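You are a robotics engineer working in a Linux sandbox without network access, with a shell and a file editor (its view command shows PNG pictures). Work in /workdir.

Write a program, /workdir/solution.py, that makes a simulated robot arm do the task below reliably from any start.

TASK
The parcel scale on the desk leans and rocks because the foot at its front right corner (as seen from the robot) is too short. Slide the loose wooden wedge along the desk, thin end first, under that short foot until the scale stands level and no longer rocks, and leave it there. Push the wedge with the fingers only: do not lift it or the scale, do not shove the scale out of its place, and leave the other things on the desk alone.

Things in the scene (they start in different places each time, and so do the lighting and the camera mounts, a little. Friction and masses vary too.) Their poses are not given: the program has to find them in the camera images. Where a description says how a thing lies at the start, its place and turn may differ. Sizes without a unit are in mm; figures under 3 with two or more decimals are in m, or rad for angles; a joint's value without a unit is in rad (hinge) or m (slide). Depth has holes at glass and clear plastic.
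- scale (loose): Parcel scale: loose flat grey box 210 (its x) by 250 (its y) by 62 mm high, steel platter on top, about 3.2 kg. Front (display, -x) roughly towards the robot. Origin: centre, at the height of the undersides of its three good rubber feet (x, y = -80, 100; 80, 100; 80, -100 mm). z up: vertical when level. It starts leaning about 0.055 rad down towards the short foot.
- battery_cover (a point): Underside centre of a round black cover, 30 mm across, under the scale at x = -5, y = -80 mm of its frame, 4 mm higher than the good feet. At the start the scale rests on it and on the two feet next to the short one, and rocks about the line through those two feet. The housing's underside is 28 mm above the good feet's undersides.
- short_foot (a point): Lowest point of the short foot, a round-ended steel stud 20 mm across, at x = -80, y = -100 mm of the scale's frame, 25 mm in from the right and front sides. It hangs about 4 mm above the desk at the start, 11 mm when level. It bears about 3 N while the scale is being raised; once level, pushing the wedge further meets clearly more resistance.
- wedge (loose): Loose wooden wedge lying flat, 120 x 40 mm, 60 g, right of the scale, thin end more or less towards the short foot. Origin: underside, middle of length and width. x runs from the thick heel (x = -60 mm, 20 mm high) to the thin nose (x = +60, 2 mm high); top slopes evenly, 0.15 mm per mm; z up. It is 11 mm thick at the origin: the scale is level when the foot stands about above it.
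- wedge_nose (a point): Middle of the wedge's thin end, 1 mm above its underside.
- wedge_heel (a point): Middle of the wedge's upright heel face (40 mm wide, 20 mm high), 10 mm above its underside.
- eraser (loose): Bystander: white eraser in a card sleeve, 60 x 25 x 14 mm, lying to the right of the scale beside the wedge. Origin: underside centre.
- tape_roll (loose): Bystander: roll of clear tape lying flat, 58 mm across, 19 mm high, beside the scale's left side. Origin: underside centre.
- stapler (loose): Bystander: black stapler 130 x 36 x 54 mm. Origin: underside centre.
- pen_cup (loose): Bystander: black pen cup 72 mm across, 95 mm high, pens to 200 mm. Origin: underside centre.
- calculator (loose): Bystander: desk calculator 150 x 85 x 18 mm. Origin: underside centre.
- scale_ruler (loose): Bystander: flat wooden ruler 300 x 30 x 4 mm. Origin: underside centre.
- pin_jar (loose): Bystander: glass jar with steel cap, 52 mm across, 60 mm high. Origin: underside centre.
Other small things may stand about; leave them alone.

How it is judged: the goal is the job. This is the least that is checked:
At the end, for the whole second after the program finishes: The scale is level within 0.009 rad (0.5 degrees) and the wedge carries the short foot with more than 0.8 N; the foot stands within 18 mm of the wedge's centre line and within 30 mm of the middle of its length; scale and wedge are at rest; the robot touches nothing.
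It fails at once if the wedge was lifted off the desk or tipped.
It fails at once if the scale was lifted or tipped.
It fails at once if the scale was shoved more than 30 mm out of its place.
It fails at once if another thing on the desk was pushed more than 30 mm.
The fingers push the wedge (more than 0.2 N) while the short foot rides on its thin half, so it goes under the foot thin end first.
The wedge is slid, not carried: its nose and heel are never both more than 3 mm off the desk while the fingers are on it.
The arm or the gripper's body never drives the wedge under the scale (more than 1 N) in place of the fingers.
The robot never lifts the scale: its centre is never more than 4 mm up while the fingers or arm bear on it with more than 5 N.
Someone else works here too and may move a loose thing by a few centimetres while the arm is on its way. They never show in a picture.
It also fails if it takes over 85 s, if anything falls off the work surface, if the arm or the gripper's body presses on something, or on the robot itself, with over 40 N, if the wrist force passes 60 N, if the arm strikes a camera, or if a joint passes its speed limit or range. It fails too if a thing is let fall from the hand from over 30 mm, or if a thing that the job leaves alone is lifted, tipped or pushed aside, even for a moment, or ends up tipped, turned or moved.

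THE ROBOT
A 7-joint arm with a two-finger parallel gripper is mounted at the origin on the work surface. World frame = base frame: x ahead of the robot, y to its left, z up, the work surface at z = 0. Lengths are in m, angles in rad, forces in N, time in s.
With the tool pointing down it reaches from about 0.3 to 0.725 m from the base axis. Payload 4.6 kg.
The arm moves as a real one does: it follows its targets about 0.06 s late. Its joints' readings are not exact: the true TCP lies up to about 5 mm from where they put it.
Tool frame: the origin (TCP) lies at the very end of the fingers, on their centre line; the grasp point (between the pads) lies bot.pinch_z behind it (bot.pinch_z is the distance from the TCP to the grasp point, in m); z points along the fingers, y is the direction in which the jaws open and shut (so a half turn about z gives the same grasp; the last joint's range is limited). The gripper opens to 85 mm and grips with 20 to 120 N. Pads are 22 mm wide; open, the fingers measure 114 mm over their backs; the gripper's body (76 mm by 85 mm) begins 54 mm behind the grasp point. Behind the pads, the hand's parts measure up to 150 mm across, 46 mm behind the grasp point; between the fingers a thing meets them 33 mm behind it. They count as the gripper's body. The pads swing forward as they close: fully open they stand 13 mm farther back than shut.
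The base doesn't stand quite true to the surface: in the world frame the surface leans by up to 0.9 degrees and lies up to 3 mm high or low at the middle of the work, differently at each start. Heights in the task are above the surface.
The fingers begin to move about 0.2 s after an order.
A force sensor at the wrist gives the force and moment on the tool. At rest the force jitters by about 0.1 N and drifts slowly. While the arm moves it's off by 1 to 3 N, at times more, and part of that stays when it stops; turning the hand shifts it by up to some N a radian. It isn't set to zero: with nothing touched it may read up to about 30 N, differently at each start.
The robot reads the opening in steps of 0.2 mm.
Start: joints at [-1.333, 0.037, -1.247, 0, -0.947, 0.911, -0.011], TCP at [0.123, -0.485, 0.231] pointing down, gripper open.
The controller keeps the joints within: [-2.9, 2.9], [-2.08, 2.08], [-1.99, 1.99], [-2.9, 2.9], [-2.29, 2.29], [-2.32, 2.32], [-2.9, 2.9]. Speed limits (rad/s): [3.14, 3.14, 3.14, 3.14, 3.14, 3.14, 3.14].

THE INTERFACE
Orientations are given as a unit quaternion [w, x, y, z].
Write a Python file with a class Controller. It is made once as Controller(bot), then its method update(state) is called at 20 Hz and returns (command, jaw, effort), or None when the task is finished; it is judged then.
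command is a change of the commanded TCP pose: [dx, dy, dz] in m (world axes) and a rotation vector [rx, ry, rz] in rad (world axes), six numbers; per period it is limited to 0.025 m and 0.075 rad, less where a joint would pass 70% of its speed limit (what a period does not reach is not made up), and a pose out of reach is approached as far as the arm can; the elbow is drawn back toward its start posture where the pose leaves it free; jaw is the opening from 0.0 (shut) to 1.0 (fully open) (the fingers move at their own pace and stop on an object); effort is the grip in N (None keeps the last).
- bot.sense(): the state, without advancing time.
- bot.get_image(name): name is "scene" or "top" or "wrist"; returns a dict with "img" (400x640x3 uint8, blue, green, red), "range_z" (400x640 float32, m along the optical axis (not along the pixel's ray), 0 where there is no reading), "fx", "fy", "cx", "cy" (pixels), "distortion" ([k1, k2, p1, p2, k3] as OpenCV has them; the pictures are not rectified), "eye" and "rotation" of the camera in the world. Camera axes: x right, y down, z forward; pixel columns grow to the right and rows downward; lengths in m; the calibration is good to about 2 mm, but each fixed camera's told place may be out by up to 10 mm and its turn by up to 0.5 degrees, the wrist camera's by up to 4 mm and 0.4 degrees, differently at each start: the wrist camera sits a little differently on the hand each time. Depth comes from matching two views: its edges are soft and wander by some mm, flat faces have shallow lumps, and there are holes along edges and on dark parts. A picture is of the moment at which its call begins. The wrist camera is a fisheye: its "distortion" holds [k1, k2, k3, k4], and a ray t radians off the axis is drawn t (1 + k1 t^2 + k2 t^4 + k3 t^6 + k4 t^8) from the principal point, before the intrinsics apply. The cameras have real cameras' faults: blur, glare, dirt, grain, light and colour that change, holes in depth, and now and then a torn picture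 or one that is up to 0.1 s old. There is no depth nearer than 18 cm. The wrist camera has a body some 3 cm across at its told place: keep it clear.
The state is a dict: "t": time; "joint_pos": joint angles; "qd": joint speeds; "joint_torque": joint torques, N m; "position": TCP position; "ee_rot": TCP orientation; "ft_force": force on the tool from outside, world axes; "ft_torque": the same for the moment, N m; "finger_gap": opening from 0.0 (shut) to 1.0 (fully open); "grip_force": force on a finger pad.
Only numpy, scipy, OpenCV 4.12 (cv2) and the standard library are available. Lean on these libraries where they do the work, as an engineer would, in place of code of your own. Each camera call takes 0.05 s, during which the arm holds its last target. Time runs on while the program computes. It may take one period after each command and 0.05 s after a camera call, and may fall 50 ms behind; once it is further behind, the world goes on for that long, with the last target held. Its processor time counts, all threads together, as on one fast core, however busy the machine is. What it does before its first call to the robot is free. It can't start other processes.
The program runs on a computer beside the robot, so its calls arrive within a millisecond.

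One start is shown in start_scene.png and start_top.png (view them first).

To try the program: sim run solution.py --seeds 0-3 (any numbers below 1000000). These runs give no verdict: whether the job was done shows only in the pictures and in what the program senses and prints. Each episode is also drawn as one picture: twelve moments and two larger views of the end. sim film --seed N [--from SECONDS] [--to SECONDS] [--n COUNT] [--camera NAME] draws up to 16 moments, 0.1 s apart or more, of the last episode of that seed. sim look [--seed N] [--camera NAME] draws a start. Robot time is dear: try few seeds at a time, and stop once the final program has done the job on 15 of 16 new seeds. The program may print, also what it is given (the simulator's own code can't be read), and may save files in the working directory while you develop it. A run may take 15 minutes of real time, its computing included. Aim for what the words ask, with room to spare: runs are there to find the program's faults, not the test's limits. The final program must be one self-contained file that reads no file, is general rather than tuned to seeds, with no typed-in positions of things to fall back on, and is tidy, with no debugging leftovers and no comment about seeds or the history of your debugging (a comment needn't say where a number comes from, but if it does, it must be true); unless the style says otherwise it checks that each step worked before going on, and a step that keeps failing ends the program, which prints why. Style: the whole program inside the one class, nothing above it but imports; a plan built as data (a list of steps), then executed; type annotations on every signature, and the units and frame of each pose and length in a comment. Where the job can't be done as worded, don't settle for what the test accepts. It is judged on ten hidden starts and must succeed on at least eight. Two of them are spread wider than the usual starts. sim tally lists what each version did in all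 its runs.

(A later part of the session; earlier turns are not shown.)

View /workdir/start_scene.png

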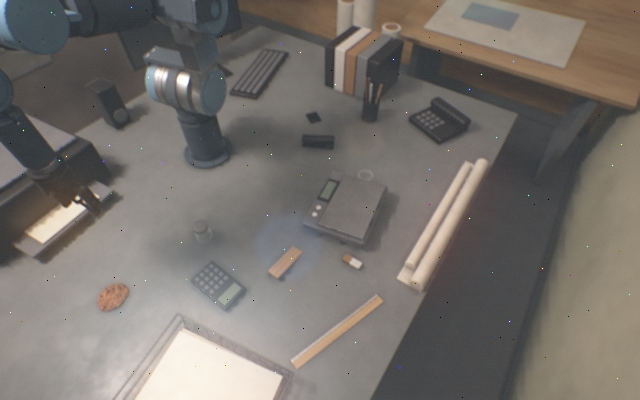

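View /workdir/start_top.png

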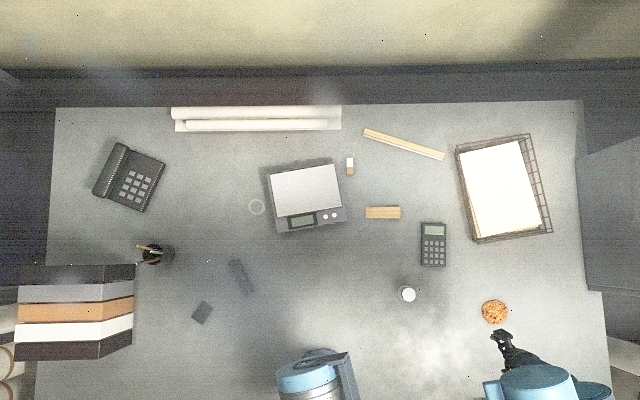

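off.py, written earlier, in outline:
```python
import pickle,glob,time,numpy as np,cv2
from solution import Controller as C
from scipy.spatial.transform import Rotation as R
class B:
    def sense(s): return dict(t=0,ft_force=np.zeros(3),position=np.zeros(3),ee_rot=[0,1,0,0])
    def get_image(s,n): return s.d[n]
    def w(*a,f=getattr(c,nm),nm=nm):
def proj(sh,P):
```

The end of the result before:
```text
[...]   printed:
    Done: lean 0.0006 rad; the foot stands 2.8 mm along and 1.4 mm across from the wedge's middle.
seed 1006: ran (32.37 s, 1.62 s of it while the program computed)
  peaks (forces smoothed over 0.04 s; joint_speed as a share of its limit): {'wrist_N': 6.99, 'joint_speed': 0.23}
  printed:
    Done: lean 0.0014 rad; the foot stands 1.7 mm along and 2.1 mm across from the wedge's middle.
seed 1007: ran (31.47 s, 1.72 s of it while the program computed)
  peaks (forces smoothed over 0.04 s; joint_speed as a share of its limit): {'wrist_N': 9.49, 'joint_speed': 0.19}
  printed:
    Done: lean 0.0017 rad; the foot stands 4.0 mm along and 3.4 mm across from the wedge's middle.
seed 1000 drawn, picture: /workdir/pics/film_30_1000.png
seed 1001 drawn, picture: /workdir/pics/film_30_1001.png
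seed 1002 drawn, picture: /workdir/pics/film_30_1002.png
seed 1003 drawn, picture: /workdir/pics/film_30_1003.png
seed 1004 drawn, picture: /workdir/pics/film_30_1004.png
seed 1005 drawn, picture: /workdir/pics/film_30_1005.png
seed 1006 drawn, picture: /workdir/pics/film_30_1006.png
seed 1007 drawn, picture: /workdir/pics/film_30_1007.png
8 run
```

```bash
cd /workdir; sim run solution.py --seeds 1008-1015 | grep -v drawn; python3 - <<'E'
import cv2,glob,numpy as np
for k in (0,1):
    ims=[]
    for s in range(1000+8*k,1008+8*k):
        im=cv2.imread(glob.glob(f'pics/film_*_{s}.png')[0])
        a=cv2.resize(im[50:200,50:270],(330,225));b=cv2.resize(im[500:650,950:1170],(330,225))
        ims.append(np.hstack([np.vstack([a,b]),im[675:1125,:600]]))
    cv2.imwrite(f'f{k}.png',np.vstack([np.hstack(ims[i:i+2]) for i in range(0,8,2)]))
E
```

View /workdir/f0.png

View /workdir/f1.png

```text
seed 1008: ran (43.35 s, 2.2 s of it while the program computed)
  peaks (forces smoothed over 0.04 s; joint_speed as a share of its limit): {'wrist_N': 5.7, 'joint_speed': 0.26}
  printed:
    Done: lean 0.0008 rad; the foot stands -0.3 mm along and 3.0 mm across from the wedge's middle.
seed 1009: ran (33.06 s, 1.66 s of it while the program computed)
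  peaks (forces smoothed over 0.04 s; joint_speed as a share of its limit): {'wrist_N': 7.33, 'joint_speed': 0.21}
  printed:
    Done: lean 0.0007 rad; the foot stands 2.6 mm along and -0.1 mm across from the wedge's middle.
seed 1010: ran (32.59 s, 1.64 s of it while the program computed)
  peaks (forces smoothed over 0.04 s; joint_speed as a share of its limit): {'wrist_N': 5.89, 'joint_speed': 0.21}
  printed:
    Done: lean 0.0001 rad; the foot stands 0.5 mm along and 1.8 mm across from the wedge's middle.
seed 1011: ran (32.77 s, 1.77 s of it while the program computed)
  peaks (forces smoothed over 0.04 s; joint_speed as a share of its limit): {'wrist_N': 9.22, 'joint_speed': 0.21}
  printed:
    Done: lean 0.0019 rad; the foot stands 4.0 mm along and 0.0 mm across from the wedge's middle.
seed 1012: ran (33.08 s, 1.63 s of it while the program computed)
  peaks (forces smoothed over 0.04 s; joint_speed as a share of its limit): {'wrist_N': 6.53, 'joint_speed': 0.24}
  printed:
    Done: lean 0.0001 rad; the foot stands 1.2 mm along and -0.9 mm across from the wedge's middle.
seed 1013: ran (33.34 s, 1.74 s of it while the program computed)
  peaks (forces smoothed over 0.04 s; joint_speed as a share of its limit): {'wrist_N': 6.16, 'joint_speed': 0.22}
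  printed:
    Done: lean 0.0005 rad; the foot stands 0.5 mm along and 3.4 mm across from the wedge's middle.
seed 1014: ran (33.92 s, 1.67 s of it while the program computed)
  peaks (forces smoothed over 0.04 s; joint_speed as a share of its limit): {'wrist_N': 7.5, 'joint_speed': 0.21}
  printed:
    Done: lean 0.0006 rad; the foot stands 1.4 mm along and 1.0 mm across from the wedge's middle.
seed 1015: ran (33.06 s, 1.61 s of it while the program computed)
  peaks (forces smoothed over 0.04 s; joint_speed as a share of its limit): {'wrist_N': 9.23, 'joint_speed': 0.18}
  printed:
    Done: lean 0.0015 rad; the foot stands 3.4 mm along and 2.2 mm across from the wedge's middle.
8 run
```

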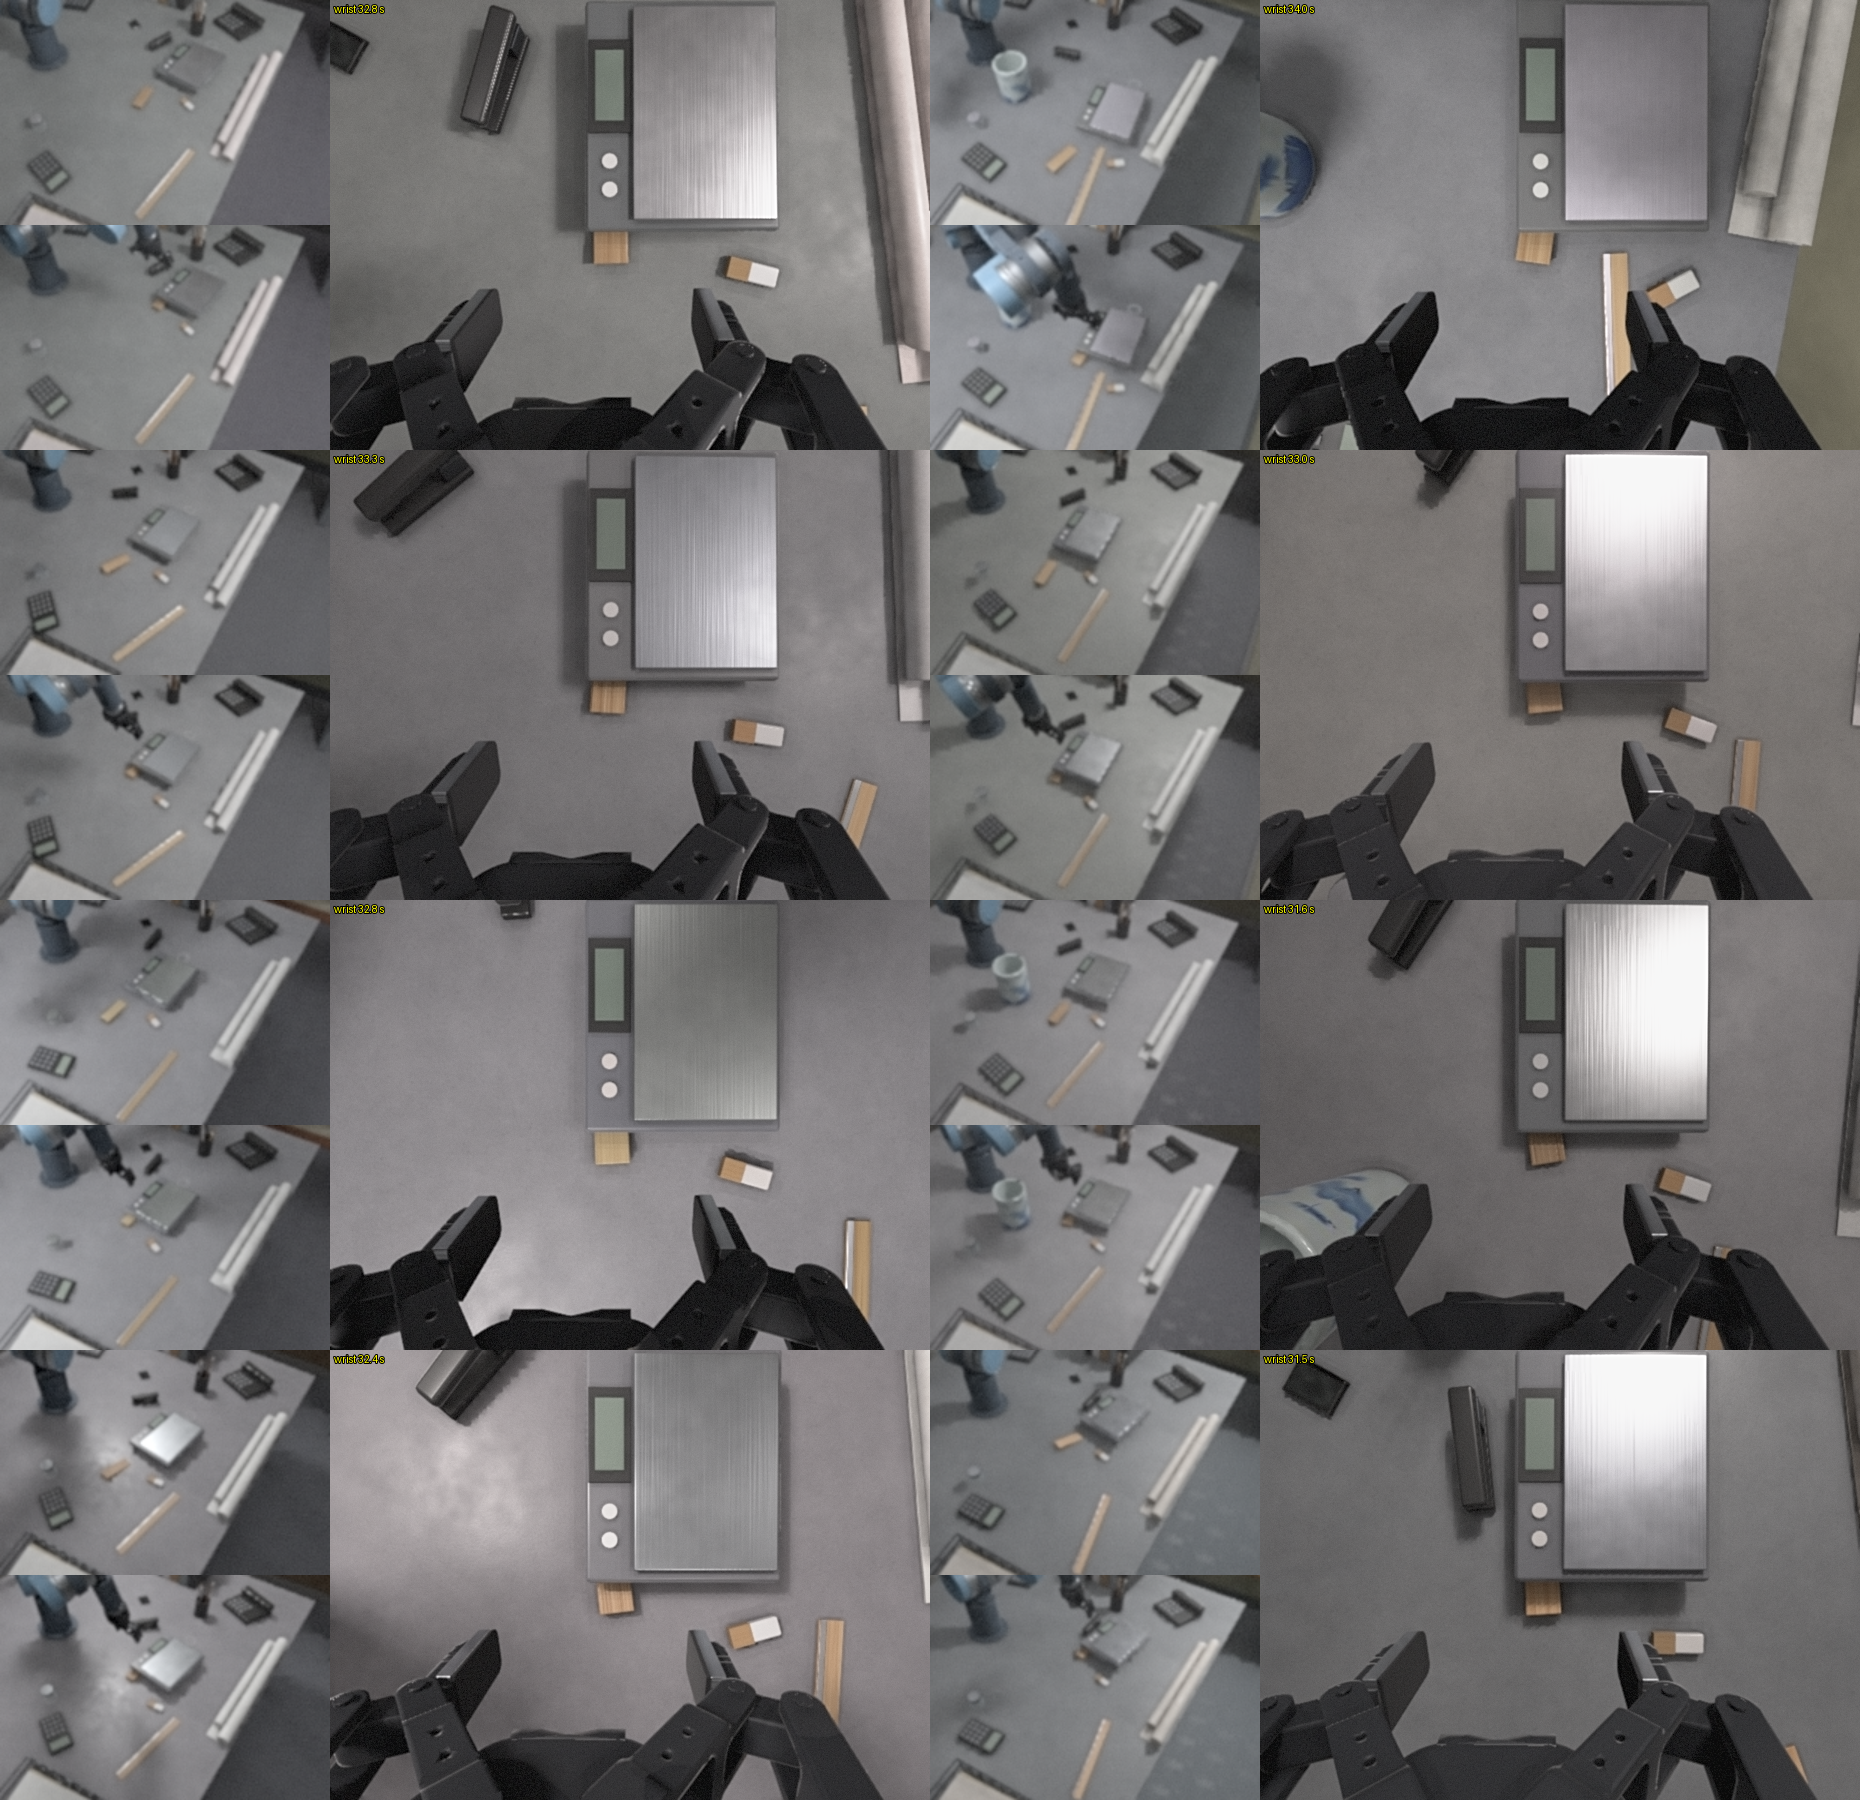

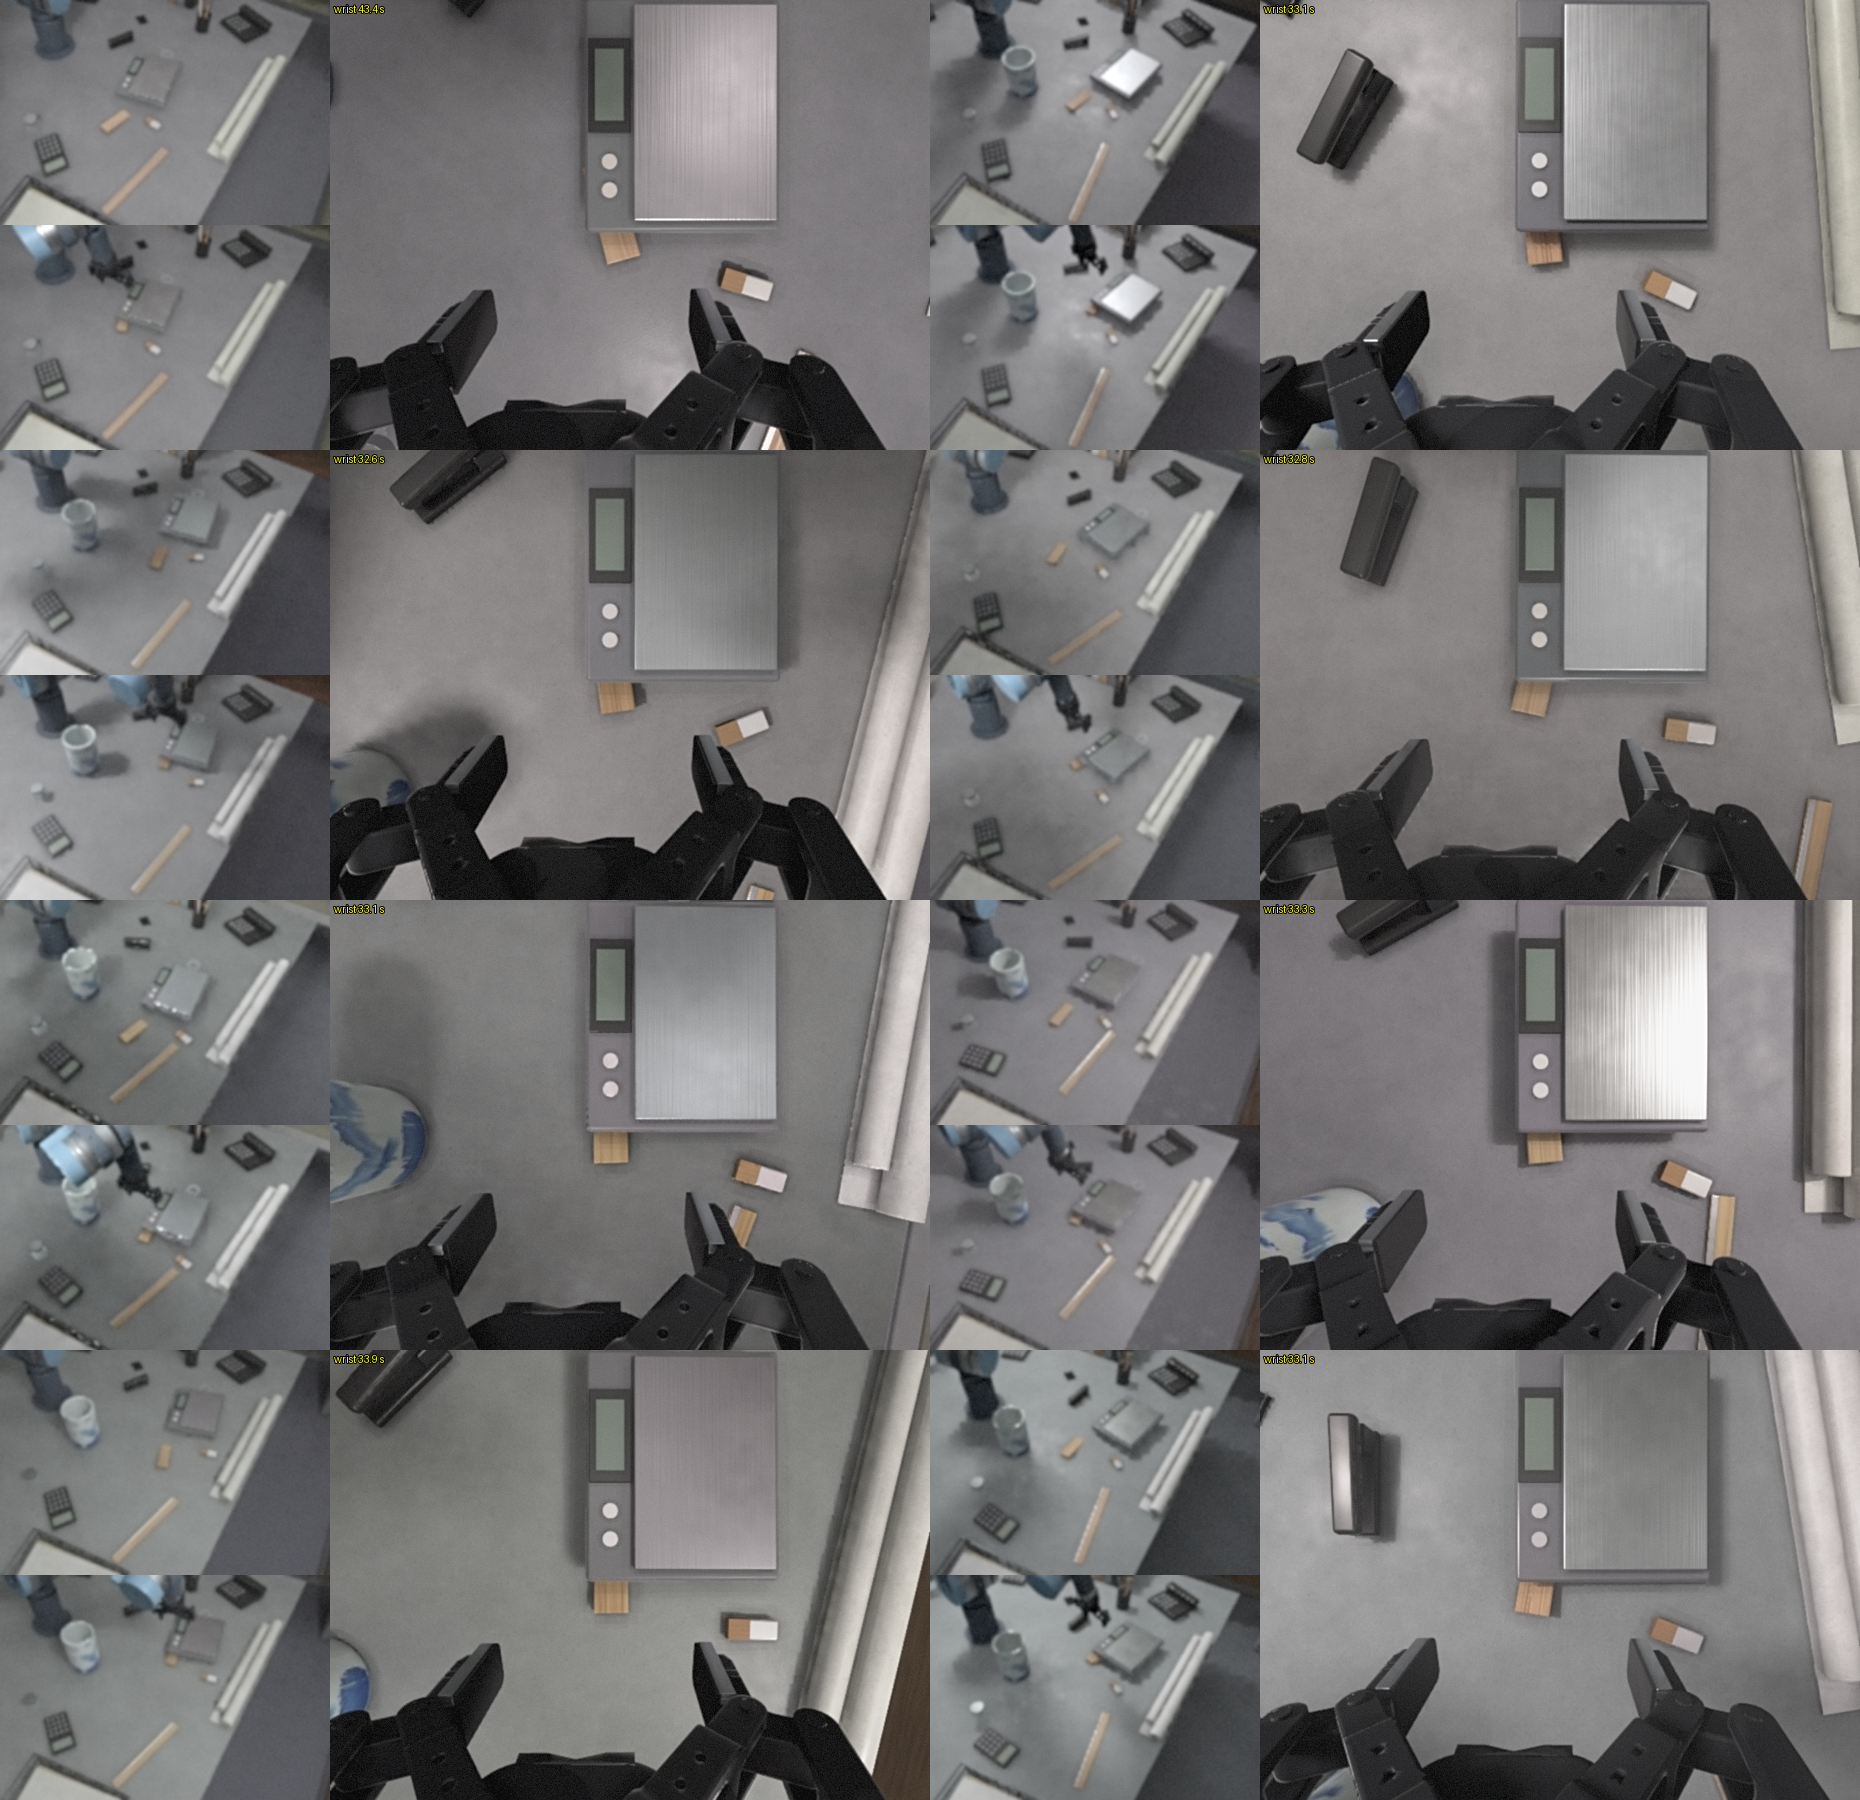

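```bash
cd /workdir; sim film --seed 1005 --from 6 --to 17 --n 12 --camera wrist; sim film --seed 1008 --from 6 --to 28 --n 12 --camera wrist; sim tally solution.py; ls -t pics | head -3
```

```text
picture: /workdir/pics/part_0_1005.png
picture: /workdir/pics/part_1_1008.png
version 1, cap.py: 4 runs, on seeds 0-3; peak wrist force 0 N, highest fall 0 mm, largest shift of a thing to be left alone 0 mm
version 2, cap2.py: 4 runs, on seeds 3-6; peak wrist force 1 N, highest fall 0 mm, largest shift of a thing to be left alone 0 mm
version 3, dev.py: 10 runs, on seeds 3-4,6-13; peak wrist force 8 N, highest fall 0 mm, largest shift of a thing to be left alone 3 mm
version 4, st.py: 3 runs, on seeds 12-14; peak wrist force 8 N, highest fall 0 mm, largest shift of a thing to be left alone 3 mm
version 5, st.py: 1 runs, on seeds 15; peak wrist force 7 N, highest fall 0 mm, largest shift of a thing to be left alone 3 mm
version 6, solution.py as it stands: 16 runs, on seeds 1000-1015; peak wrist force 10 N, highest fall 0 mm, largest shift of a thing to be left alone 3 mm
part_1_1008.png
part_0_1005.png
film_38_1015.png
```

```bash
cd /workdir; cat > chk.py <<'E'
from off import *
from scipy import ndimage as N
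for f in sorted(glob.glob('data/r_*')):
    d=pickle.load(open(f,'rb'));res=[]
    for l in (d['looks'][1],d['looks'][-1]):
        b.d={'wrist':d['shots'][l[0]][1]};v=c._capture('wrist');L=c._to_frame(d['looks'][1][2],v.points[:,:2])
        m=(v.heights>.008)&(v.heights<.02)&(L[:,1]<-.135)&(L[:,0]>0)&(L[:,0]<.13)
        res.append((L[m].mean(0),l[2]))
    print(f[-12:],'eraser shift mm',((res[1][0]-res[0][0])*1e3).round(1),'scale shift mm',((res[1][1]-d['looks'][0][2])[:2]*1e3).round(1),'yaw',round(res[1][1][2]-d['looks'][0][2][2],4))
E
python3 chk.py
```

View /workdir/pics/part_0_1005.png

View /workdir/pics/part_1_1008.png

```text
71270461.pkl eraser shift mm [ 0.3 -0.3] scale shift mm [-0.8 -0.3] yaw 0.0009
09797364.pkl eraser shift mm [-0.2  0.1] scale shift mm [-0.2 -0.5] yaw 0.0022
05696878.pkl eraser shift mm [ 0.5 -0.3] scale shift mm [-0.5 -0.6] yaw 0.0008
33179132.pkl eraser shift mm [-0.3  0.2] scale shift mm [ 0.1 -0.7] yaw 0.0016
90126217.pkl eraser shift mm [-0.1  0.2] scale shift mm [-0.4 -0.6] yaw -0.0016
58152918.pkl eraser shift mm [-0.3 -0.2] scale shift mm [ 0.  -0.5] yaw 0.0027
87978988.pkl eraser shift mm [-0.1 -0.2] scale shift mm [-0.8 -0.7] yaw 0.0057
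55615962.pkl eraser shift mm [0.7 0.1] scale shift mm [-0.1 -0.3] yaw 0.0009
77742290.pkl eraser shift mm [ 0.4 -0.2] scale shift mm [-0.3 -0.7] yaw -0.0002
73534010.pkl eraser shift mm [0.3 0.1] scale shift mm [-0.5 -1. ] yaw 0.0018
36515503.pkl eraser shift mm [ 0.8 -0. ] scale shift mm [-0.4 -0.3] yaw 0.002
67488187.pkl eraser shift mm [-0.4 -0.4] scale shift mm [-0.9 -1. ] yaw 0.0043
38050802.pkl eraser shift mm [-0.2  0.2] scale shift mm [-0.5 -0.8] yaw 0.0012
49989509.pkl eraser shift mm [-0.1 -0. ] scale shift mm [-0.5 -0.5] yaw 0.0044
```

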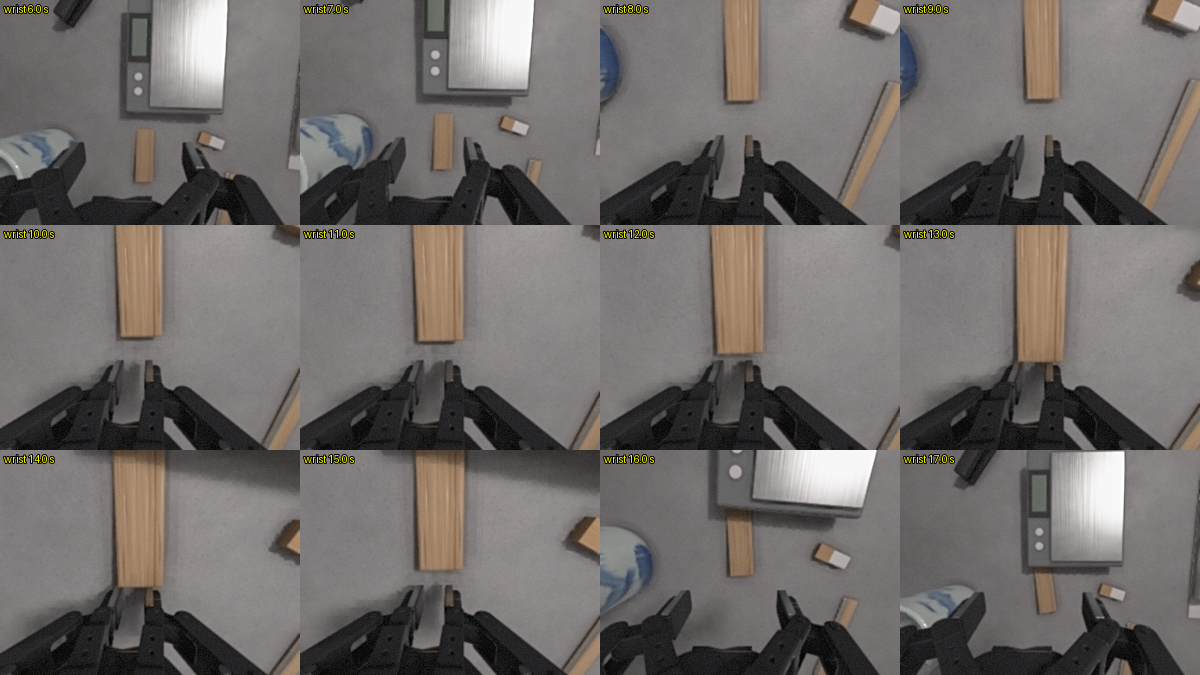

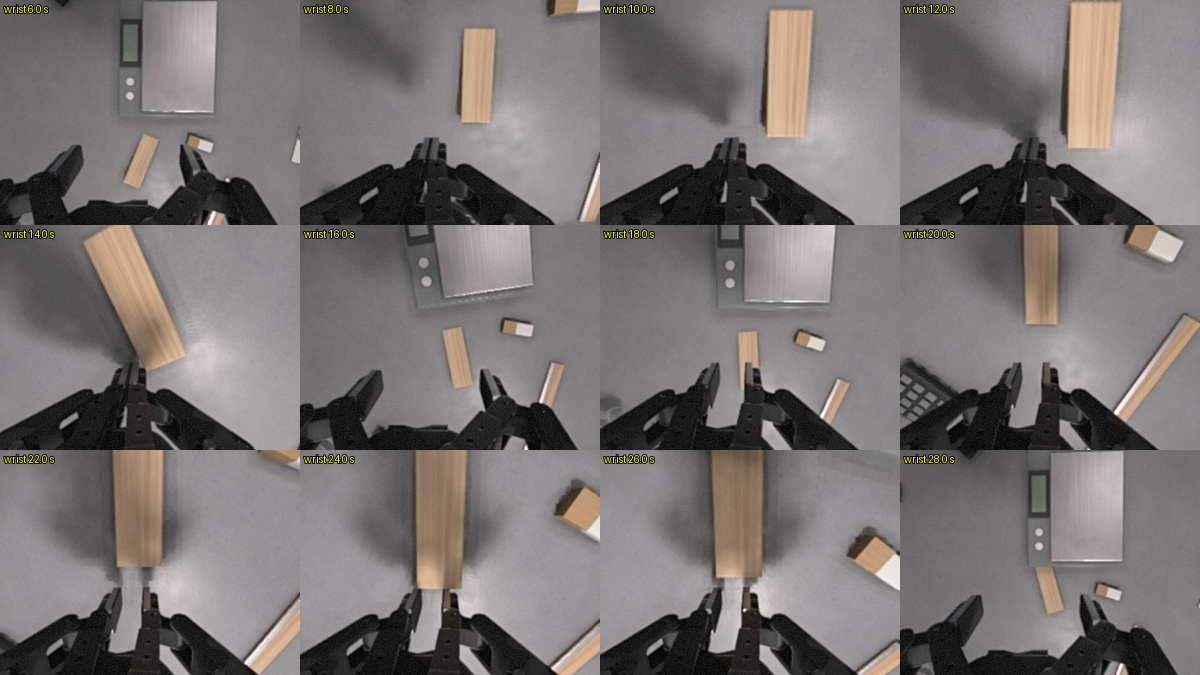

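```bash
cd /workdir; rm -rf data __pycache__ cap.py cap2.py v[1-4].py p[1-5].py ed.py off.py hook.py dev.py st.py stress.py stress2.py plot.py dif.py chk.py a.png b.png e[0-3].png f[01].png; ls; sim tally solution.py | tail -1
```

```text
pics
solution.py
start_scene.png
start_top.png
version 6, solution.py as it stands: 16 runs, on seeds 1000-1015; peak wrist force 10 N, highest fall 0 mm, largest shift of a thing to be left alone 3 mm
```

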